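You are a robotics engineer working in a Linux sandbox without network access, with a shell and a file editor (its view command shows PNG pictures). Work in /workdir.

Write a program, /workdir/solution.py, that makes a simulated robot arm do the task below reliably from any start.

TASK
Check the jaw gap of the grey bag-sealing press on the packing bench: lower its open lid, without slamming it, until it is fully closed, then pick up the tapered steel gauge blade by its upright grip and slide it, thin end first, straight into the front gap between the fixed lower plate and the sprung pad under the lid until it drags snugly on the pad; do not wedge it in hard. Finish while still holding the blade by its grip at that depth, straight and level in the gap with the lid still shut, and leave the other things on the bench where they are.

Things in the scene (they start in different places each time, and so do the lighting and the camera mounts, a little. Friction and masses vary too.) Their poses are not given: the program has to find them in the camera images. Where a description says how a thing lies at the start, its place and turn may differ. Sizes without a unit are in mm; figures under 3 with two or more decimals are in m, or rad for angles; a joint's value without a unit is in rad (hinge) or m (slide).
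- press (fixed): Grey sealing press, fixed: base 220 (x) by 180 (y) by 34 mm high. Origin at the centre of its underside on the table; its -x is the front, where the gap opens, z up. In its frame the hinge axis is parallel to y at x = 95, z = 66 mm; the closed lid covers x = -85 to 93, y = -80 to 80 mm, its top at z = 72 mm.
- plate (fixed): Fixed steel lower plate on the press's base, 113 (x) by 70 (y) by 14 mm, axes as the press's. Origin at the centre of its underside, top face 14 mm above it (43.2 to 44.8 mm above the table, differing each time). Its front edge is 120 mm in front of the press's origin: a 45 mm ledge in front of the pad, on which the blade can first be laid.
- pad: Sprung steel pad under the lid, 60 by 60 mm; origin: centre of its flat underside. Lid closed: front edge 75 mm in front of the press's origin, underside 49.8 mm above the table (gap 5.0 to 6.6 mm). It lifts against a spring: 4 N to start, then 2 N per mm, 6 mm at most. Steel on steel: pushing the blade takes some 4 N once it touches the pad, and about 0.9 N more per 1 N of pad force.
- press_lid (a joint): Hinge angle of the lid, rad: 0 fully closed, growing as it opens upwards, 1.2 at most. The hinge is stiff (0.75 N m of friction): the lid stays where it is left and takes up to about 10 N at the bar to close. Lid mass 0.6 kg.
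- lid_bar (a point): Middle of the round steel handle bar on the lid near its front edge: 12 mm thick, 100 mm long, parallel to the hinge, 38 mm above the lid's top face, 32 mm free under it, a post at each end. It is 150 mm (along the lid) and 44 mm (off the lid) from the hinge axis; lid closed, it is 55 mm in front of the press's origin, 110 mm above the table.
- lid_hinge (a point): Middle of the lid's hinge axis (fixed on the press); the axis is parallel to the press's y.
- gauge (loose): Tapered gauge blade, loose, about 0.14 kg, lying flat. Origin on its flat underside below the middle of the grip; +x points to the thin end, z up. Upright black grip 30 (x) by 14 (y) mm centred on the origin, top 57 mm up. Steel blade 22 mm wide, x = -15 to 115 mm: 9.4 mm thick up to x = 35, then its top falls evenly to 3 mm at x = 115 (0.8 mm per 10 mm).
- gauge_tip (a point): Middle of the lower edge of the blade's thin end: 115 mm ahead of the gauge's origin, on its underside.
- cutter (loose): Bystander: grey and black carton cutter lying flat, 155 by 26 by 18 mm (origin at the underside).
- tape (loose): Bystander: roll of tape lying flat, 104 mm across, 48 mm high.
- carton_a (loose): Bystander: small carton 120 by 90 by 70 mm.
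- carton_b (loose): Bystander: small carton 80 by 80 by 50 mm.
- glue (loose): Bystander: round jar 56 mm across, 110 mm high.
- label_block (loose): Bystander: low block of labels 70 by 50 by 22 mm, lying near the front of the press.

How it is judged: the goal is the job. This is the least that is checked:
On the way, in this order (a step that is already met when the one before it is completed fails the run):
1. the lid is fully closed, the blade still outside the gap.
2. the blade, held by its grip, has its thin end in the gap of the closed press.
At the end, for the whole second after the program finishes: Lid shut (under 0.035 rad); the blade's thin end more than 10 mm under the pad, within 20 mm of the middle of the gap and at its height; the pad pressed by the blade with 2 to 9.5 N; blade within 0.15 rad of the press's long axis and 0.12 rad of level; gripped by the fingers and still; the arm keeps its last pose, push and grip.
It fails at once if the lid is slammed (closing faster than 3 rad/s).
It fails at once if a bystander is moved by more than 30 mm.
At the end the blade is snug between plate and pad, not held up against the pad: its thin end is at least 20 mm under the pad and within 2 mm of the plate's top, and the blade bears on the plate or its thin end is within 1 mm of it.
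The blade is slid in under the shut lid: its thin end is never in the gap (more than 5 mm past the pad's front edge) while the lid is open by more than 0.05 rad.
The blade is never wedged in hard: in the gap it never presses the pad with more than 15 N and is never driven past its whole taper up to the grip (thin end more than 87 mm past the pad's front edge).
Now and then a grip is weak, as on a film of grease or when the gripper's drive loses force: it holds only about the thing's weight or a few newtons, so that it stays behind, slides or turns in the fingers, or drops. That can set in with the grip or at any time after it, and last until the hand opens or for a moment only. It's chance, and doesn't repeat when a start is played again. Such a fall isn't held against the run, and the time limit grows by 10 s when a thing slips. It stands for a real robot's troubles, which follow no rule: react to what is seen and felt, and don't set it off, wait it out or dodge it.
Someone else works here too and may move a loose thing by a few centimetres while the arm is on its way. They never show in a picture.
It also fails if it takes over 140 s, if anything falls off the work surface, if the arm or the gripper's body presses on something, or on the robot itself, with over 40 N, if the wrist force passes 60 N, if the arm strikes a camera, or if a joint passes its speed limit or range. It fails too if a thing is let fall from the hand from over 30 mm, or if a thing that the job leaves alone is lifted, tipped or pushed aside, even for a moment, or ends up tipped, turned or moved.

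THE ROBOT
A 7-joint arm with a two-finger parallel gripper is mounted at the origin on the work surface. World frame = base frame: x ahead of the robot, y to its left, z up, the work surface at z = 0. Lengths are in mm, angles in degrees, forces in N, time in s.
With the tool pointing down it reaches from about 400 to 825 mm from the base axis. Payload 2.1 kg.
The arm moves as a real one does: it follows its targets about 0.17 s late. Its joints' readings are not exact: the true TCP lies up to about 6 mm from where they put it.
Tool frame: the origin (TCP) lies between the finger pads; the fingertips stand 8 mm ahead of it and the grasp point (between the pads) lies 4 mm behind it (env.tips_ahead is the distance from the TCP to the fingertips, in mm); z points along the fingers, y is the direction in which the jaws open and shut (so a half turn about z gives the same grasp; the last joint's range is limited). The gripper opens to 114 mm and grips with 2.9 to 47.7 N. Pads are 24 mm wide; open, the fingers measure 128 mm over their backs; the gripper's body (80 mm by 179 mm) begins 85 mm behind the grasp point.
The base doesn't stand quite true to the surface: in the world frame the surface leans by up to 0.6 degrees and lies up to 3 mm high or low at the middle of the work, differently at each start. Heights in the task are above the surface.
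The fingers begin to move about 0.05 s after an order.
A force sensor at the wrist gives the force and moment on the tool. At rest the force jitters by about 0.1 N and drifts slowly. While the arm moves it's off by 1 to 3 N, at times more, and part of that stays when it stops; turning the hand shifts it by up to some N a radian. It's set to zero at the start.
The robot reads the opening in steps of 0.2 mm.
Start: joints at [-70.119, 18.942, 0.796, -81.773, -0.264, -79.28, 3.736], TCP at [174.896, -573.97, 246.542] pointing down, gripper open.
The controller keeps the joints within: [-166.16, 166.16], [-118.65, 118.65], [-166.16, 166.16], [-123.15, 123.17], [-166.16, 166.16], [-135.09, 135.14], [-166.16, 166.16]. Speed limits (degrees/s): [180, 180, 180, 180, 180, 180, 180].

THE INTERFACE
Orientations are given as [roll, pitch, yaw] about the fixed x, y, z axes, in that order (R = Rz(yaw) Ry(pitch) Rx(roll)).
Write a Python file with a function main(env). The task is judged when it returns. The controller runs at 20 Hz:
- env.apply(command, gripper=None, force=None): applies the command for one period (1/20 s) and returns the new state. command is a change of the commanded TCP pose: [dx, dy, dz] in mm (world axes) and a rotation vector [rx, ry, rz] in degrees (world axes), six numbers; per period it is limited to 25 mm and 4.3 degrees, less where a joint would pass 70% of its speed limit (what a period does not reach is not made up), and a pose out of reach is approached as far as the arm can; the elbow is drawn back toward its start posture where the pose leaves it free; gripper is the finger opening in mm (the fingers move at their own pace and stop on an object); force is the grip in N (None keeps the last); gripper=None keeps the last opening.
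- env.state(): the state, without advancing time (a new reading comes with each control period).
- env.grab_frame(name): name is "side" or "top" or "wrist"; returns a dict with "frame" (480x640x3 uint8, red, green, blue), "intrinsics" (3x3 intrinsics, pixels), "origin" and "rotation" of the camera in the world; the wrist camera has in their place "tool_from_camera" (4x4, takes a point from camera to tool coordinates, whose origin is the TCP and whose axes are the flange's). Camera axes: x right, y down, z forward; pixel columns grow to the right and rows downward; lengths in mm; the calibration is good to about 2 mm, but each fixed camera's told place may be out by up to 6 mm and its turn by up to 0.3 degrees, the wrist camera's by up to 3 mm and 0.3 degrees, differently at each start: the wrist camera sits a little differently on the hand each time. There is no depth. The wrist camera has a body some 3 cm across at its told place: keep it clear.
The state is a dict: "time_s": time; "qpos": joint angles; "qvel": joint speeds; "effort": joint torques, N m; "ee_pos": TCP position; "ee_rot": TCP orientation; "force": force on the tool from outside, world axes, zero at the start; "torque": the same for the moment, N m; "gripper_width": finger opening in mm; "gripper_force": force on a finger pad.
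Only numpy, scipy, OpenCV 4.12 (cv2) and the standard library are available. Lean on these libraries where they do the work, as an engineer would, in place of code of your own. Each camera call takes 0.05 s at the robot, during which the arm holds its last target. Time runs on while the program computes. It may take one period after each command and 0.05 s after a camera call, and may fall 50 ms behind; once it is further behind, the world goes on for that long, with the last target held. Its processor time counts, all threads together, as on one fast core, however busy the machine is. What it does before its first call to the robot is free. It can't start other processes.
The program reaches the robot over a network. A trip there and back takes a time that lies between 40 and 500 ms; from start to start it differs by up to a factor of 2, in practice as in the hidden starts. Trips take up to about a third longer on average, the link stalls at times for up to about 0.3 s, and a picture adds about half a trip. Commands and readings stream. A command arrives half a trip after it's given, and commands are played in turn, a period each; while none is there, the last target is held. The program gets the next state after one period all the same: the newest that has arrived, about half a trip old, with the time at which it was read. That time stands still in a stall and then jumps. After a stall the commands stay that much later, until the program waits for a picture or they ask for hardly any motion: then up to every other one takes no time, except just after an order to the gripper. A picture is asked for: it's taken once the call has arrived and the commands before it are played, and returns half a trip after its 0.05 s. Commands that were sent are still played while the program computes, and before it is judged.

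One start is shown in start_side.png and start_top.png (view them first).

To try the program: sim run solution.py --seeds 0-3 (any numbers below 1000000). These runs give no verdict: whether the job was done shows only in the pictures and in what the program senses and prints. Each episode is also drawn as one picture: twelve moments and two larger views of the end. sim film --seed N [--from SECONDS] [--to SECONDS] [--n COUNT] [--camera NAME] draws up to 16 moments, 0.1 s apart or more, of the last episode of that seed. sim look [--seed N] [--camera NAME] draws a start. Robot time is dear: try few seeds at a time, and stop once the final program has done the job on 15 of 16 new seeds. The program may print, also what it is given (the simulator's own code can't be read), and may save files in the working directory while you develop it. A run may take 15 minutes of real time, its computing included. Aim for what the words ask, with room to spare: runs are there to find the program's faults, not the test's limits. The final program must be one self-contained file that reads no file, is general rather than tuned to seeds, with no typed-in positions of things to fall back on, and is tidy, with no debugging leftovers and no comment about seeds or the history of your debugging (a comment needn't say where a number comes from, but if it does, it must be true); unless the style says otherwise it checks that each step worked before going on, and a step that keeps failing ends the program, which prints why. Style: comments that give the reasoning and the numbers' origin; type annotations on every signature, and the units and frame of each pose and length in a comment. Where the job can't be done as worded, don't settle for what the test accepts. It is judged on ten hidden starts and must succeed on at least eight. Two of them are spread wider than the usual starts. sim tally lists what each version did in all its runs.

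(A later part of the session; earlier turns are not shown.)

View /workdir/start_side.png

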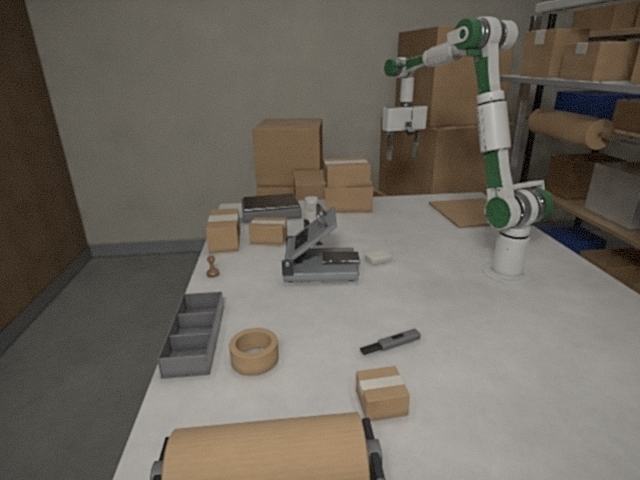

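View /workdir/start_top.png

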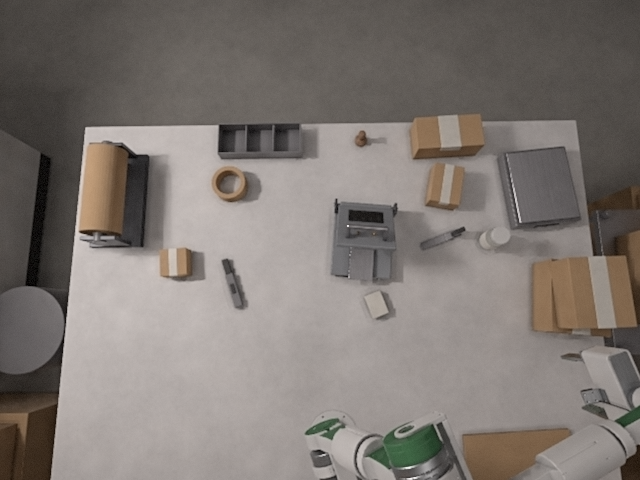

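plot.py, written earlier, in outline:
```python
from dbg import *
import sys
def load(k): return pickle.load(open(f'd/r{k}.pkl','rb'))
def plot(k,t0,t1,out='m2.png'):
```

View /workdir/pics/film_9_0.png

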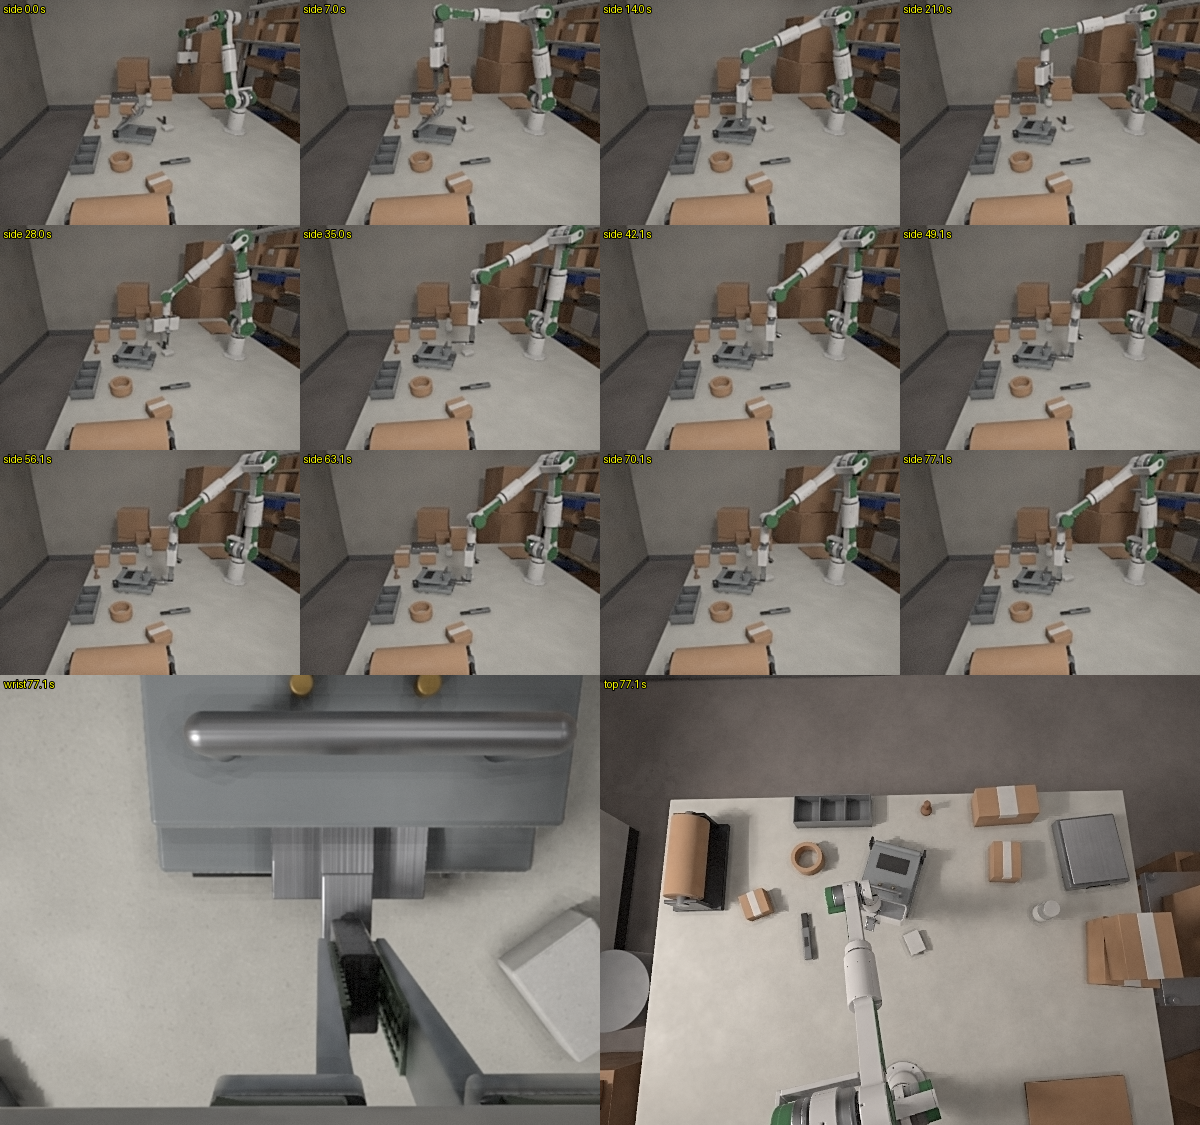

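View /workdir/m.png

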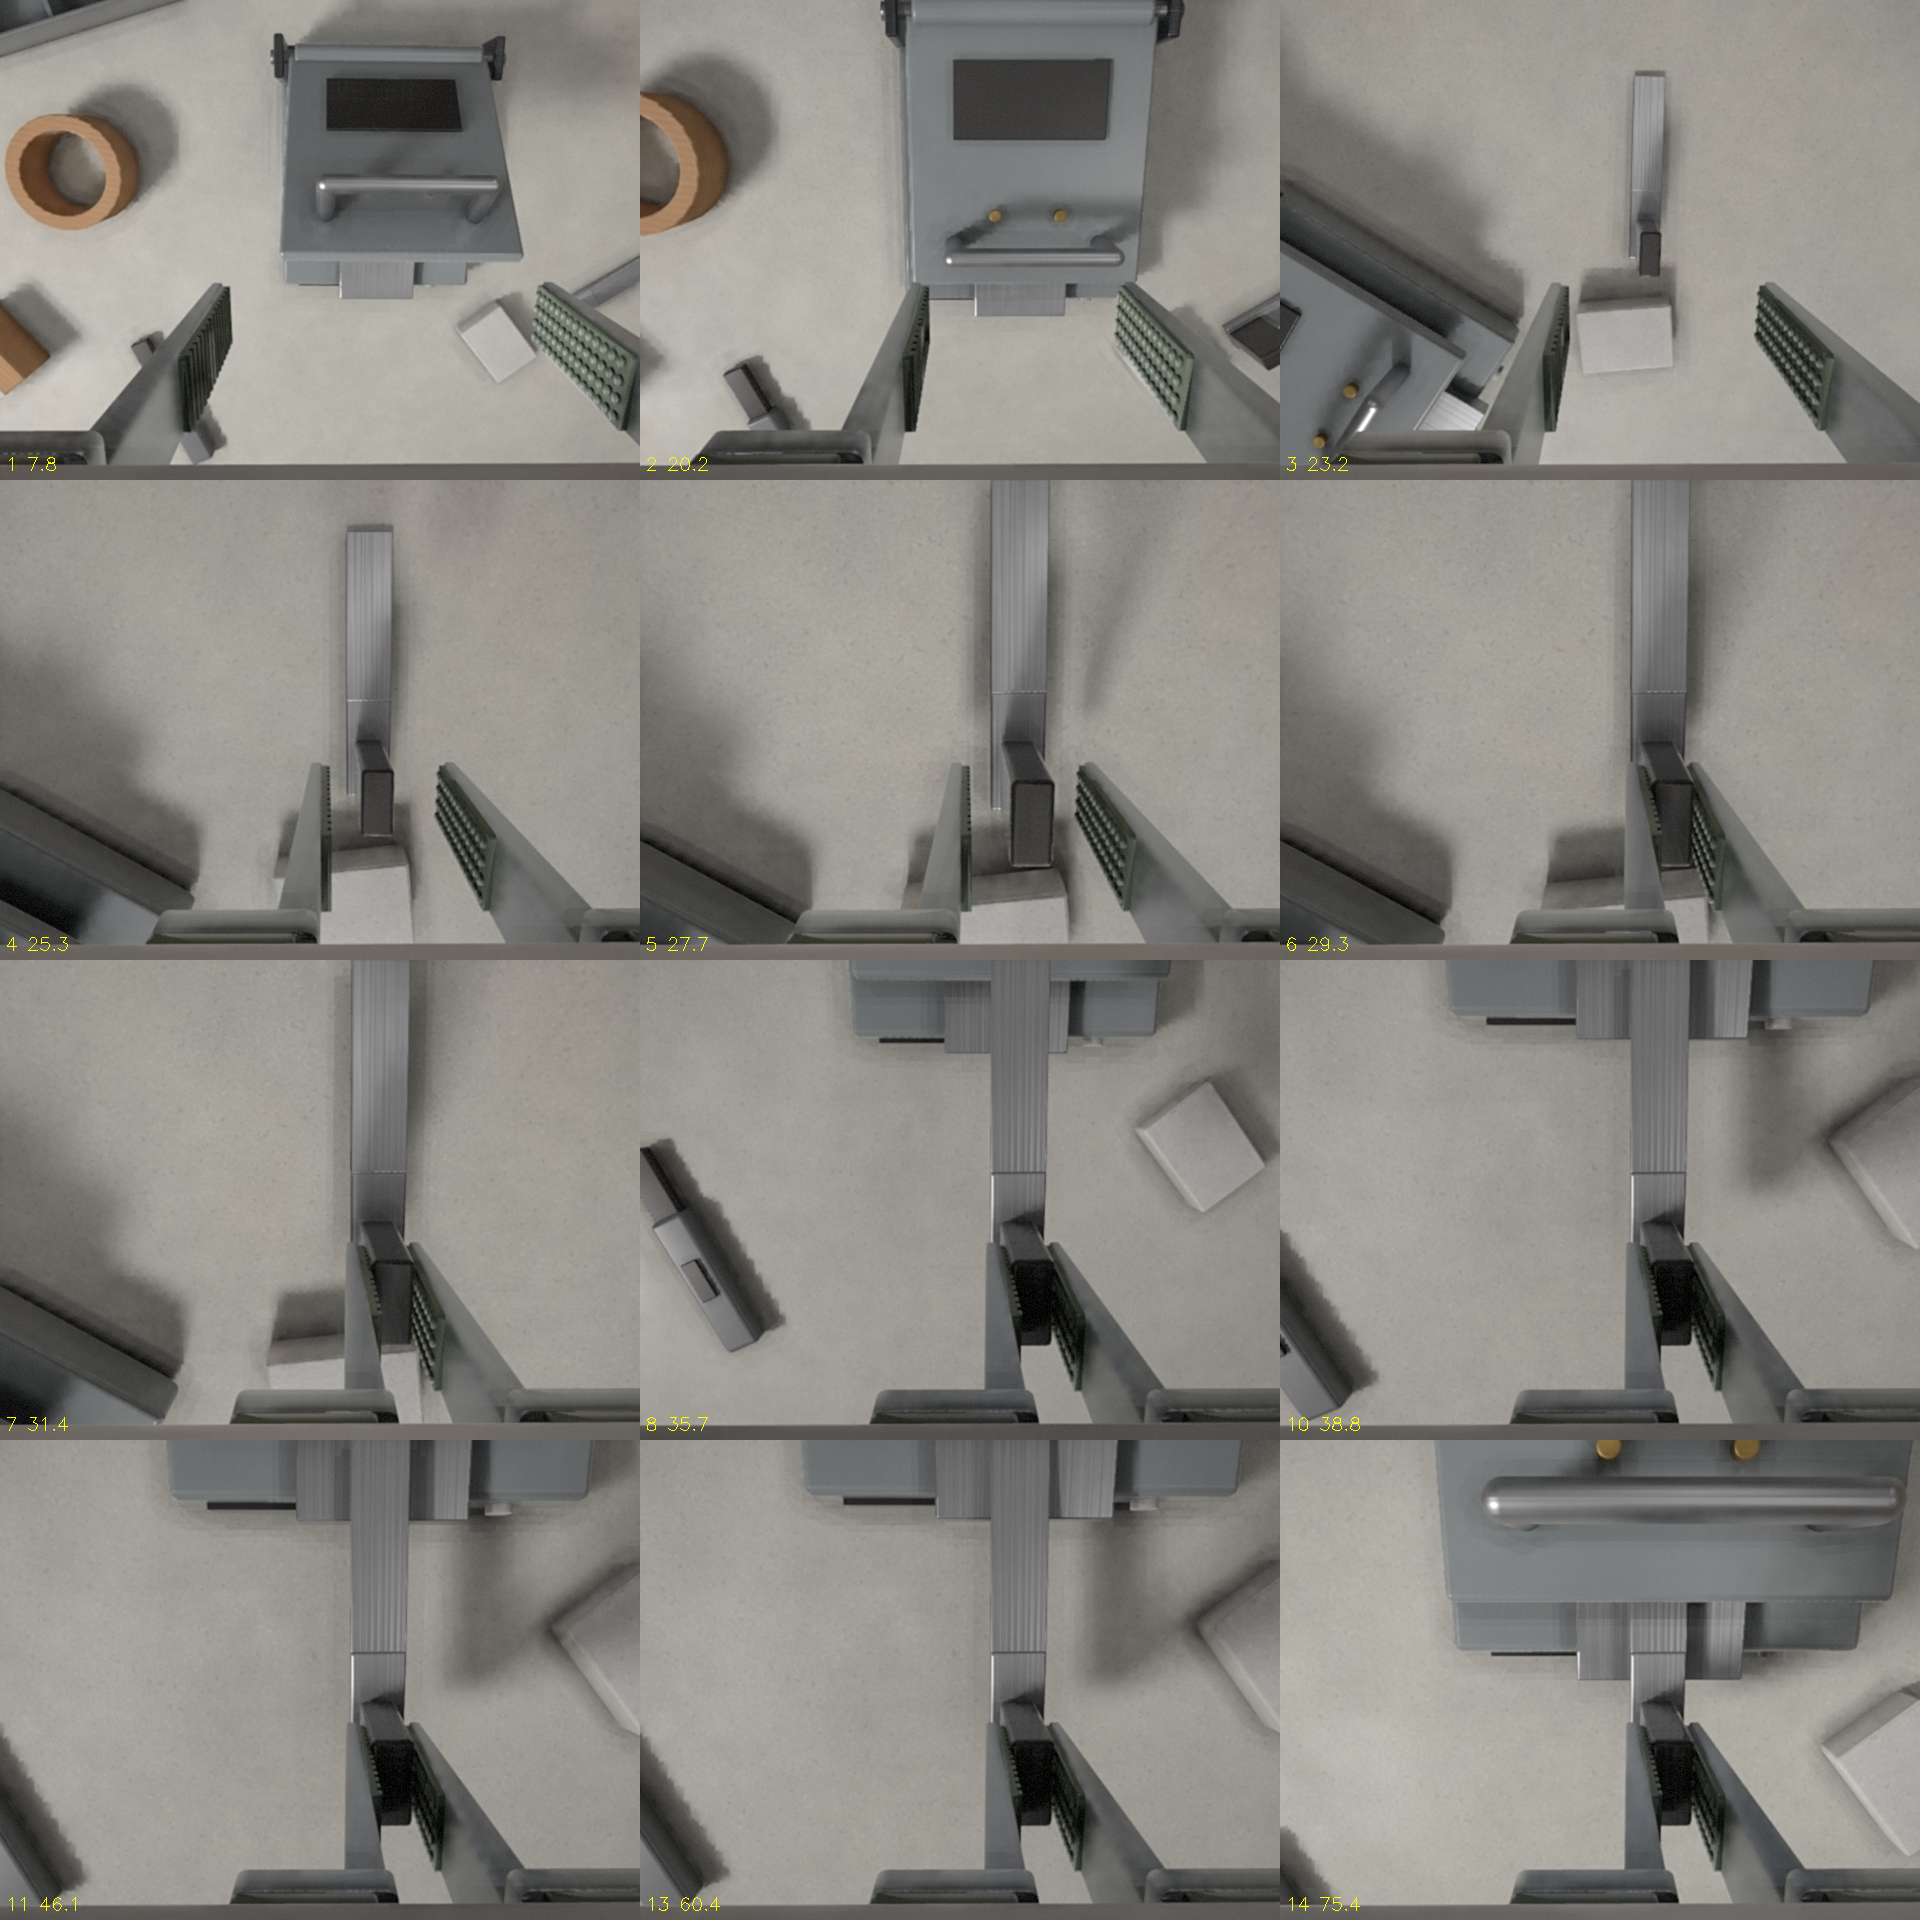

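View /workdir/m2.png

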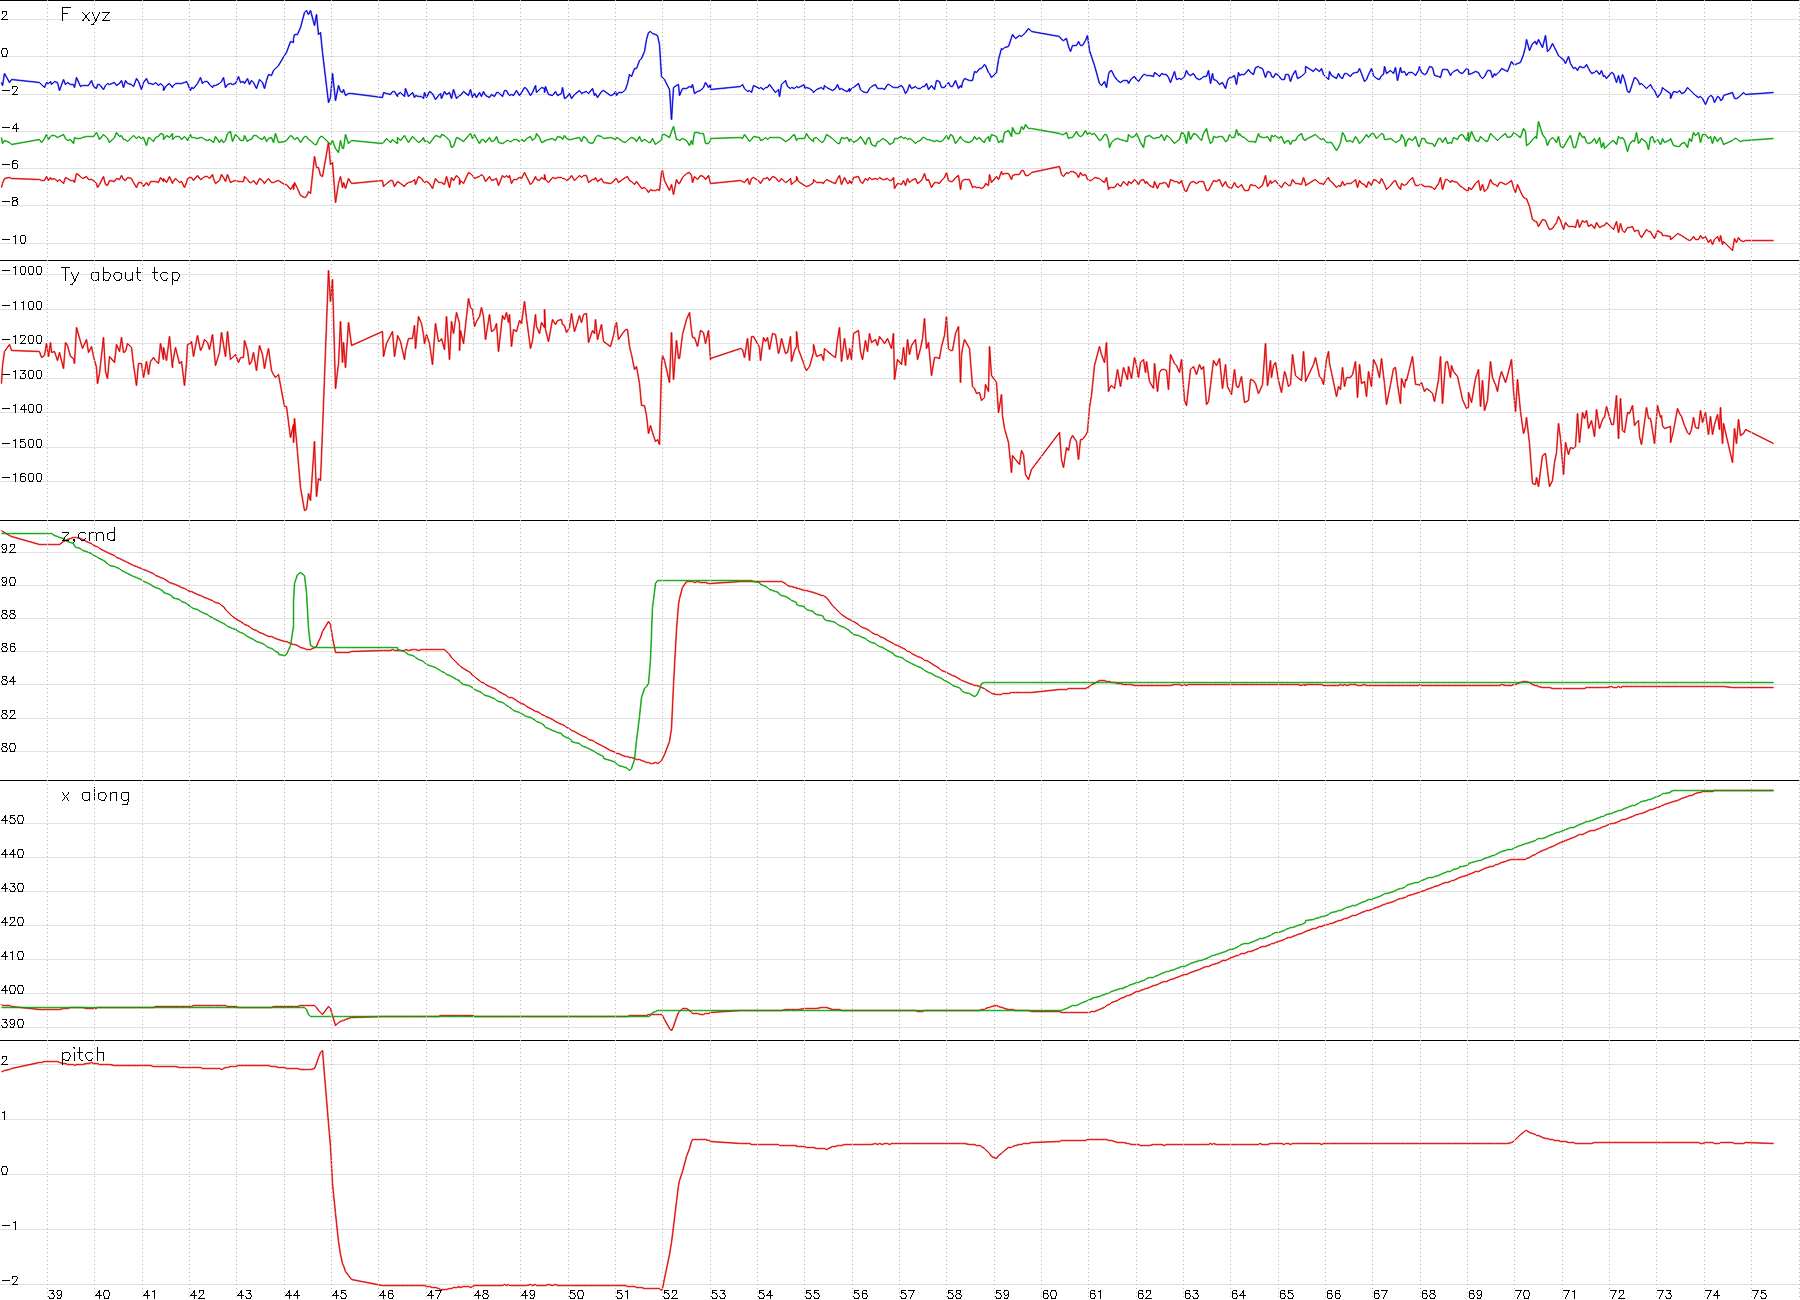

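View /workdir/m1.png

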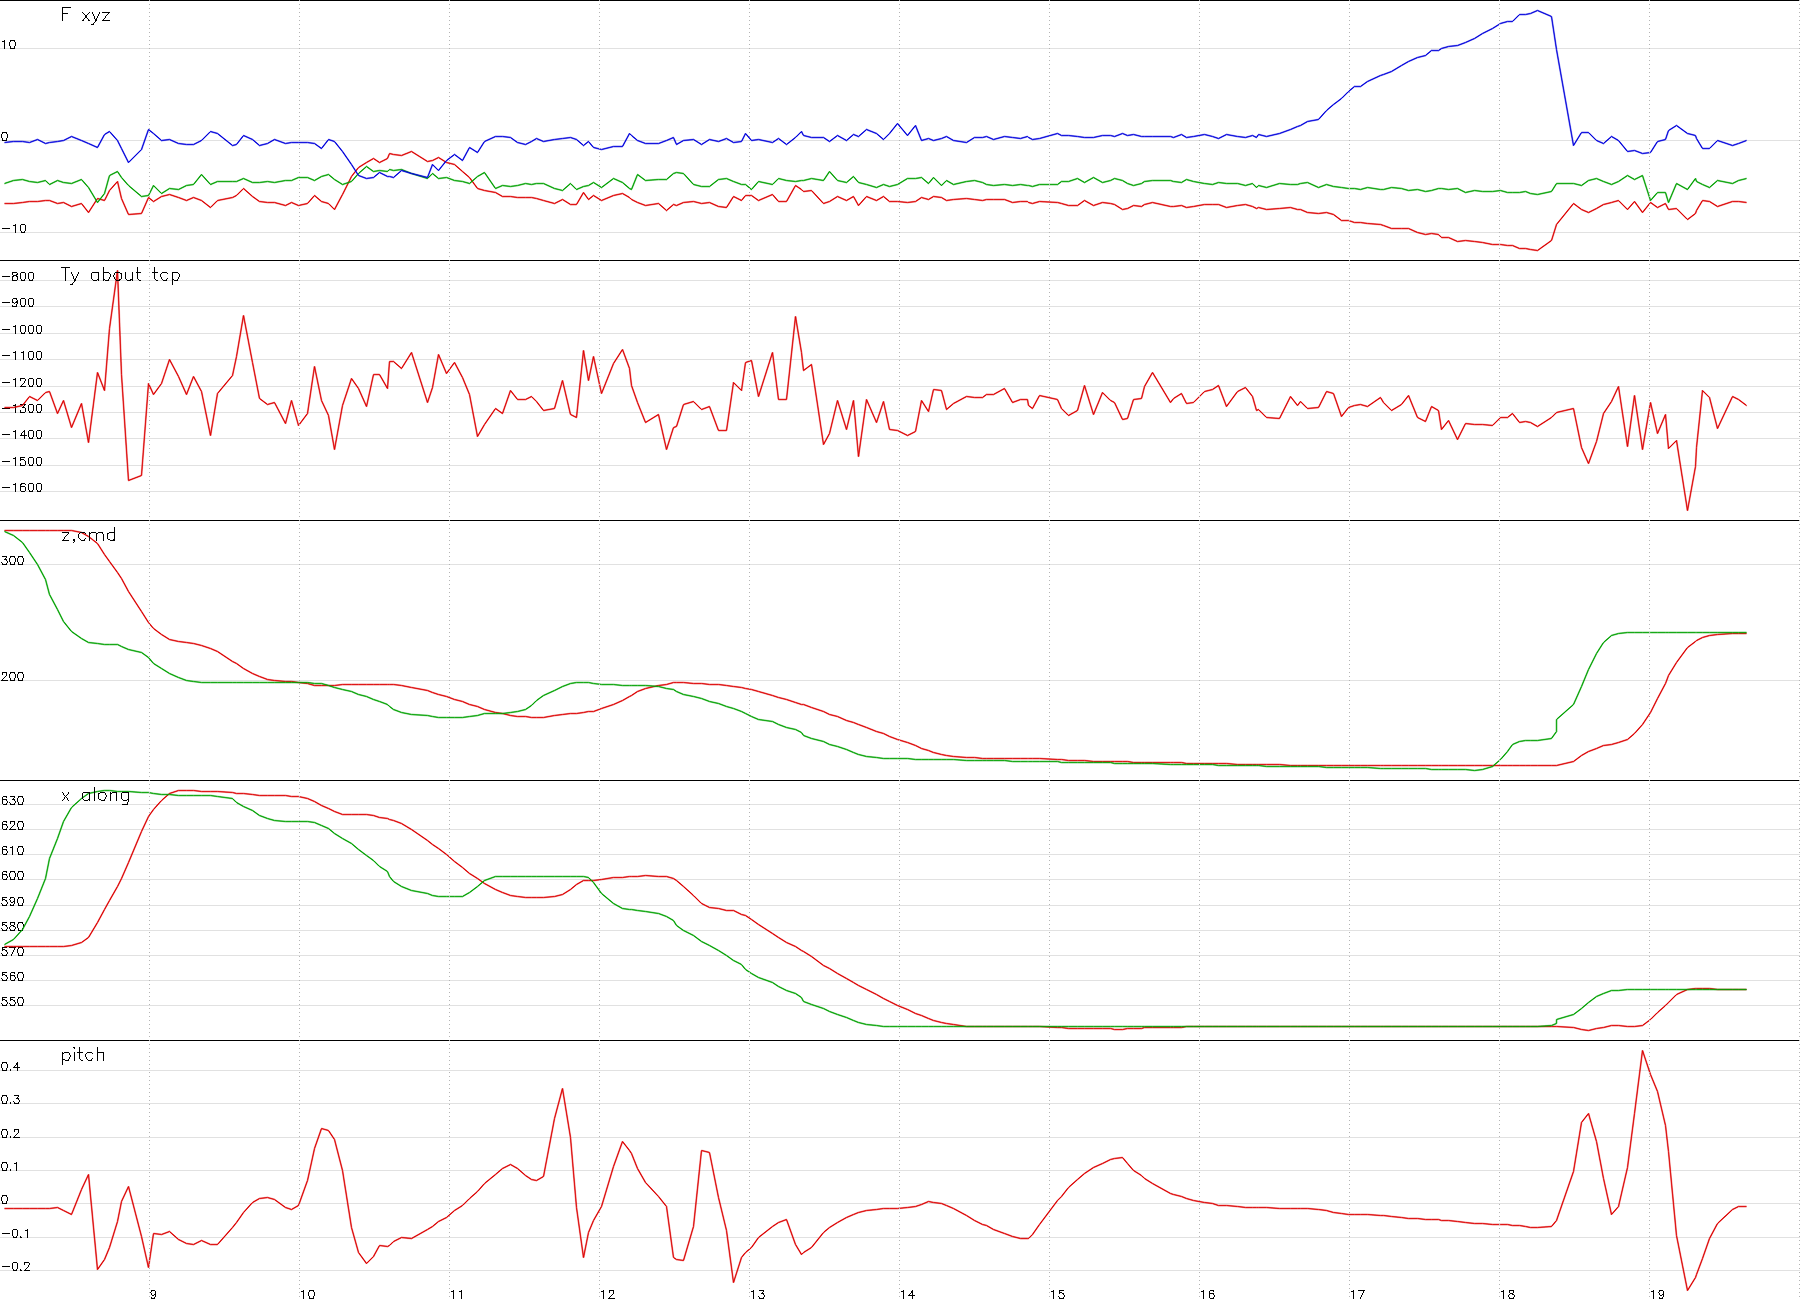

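```bash
cd /workdir; cat > t4.py <<'E'
from plot import *
l,p,n=load(0)
H=model([((15,35),(-11,11),(9.2,9.4),0.),((-15,15),(-7,7),(9.4,57),1.),((-15,15),(-7,7),(56,57),0.)],black=[1])
V=[mk(f) for f in p]
def st(fr): return np.r_[fr[:3,3],Rotation.from_matrix(fr[:3,:3]).as_euler('xyz')[::-1],0]
held=pose((-2,0,38),0,0,np.pi); ims=[]
for i in range(6,15):
    v=V[i];t=T(p[i]['st']['ee_pos'],p[i]['st']['ee_rot'])
    sc,s=fit([v],H,st(t@held),np.array([3,3,1,0,.05,0,0]),(8,5,3,2,2))
    h=np.linalg.inv(t)@pose(s[:3],*s[3:6])
    print(i,round(sc,2),carry(h,[(0,0,0),(115,0,0)]).ravel(),v.project(carry(t@h,[(35,0,9.4),(15,0,57),(-15,0,57)]))[0][:,1])
    ims.append(draw(v,[(H,s)],4,3)[760:1600,1320:1760])
cv2.imwrite('m.png',np.vstack([np.hstack(ims[:4]),np.hstack(ims[5:9])]))
E
python3 t4.py
```

View /workdir/m.png

```text
6 0.75 [ -2.451  -0.49   37.947 112.549  -0.49   38.215] [212.266 299.697 384.727]
7 0.84 [ -2.217  -0.091  37.79  112.778  -0.091  36.619] [212.245 301.487 385.973]
8 0.8 [ -1.968  -0.074  37.855 113.032  -0.074  37.395] [211.366 299.538 384.39 ]
9 0.82 [ -1.965  -0.075  37.846 113.035  -0.075  37.414] [211.353 299.493 384.363]
10 0.8 [ -1.993  -0.052  37.853 113.006  -0.052  37.286] [211.465 299.786 384.583]
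11 0.83 [ -1.926  -0.049  37.891 113.073  -0.049  37.231] [211.315 299.696 384.449]
12 0.79 [ -2.012  -0.056  37.85  112.986  -0.056  37.35 ] [211.492 299.74  384.565]
13 0.77 [ -1.745  -0.062  37.915 113.253  -0.062  37.295] [210.85  299.073 383.878]
14 0.85 [ -2.052  -0.15   37.881 112.948  -0.15   37.856] [211.416 299.061 384.081]
```

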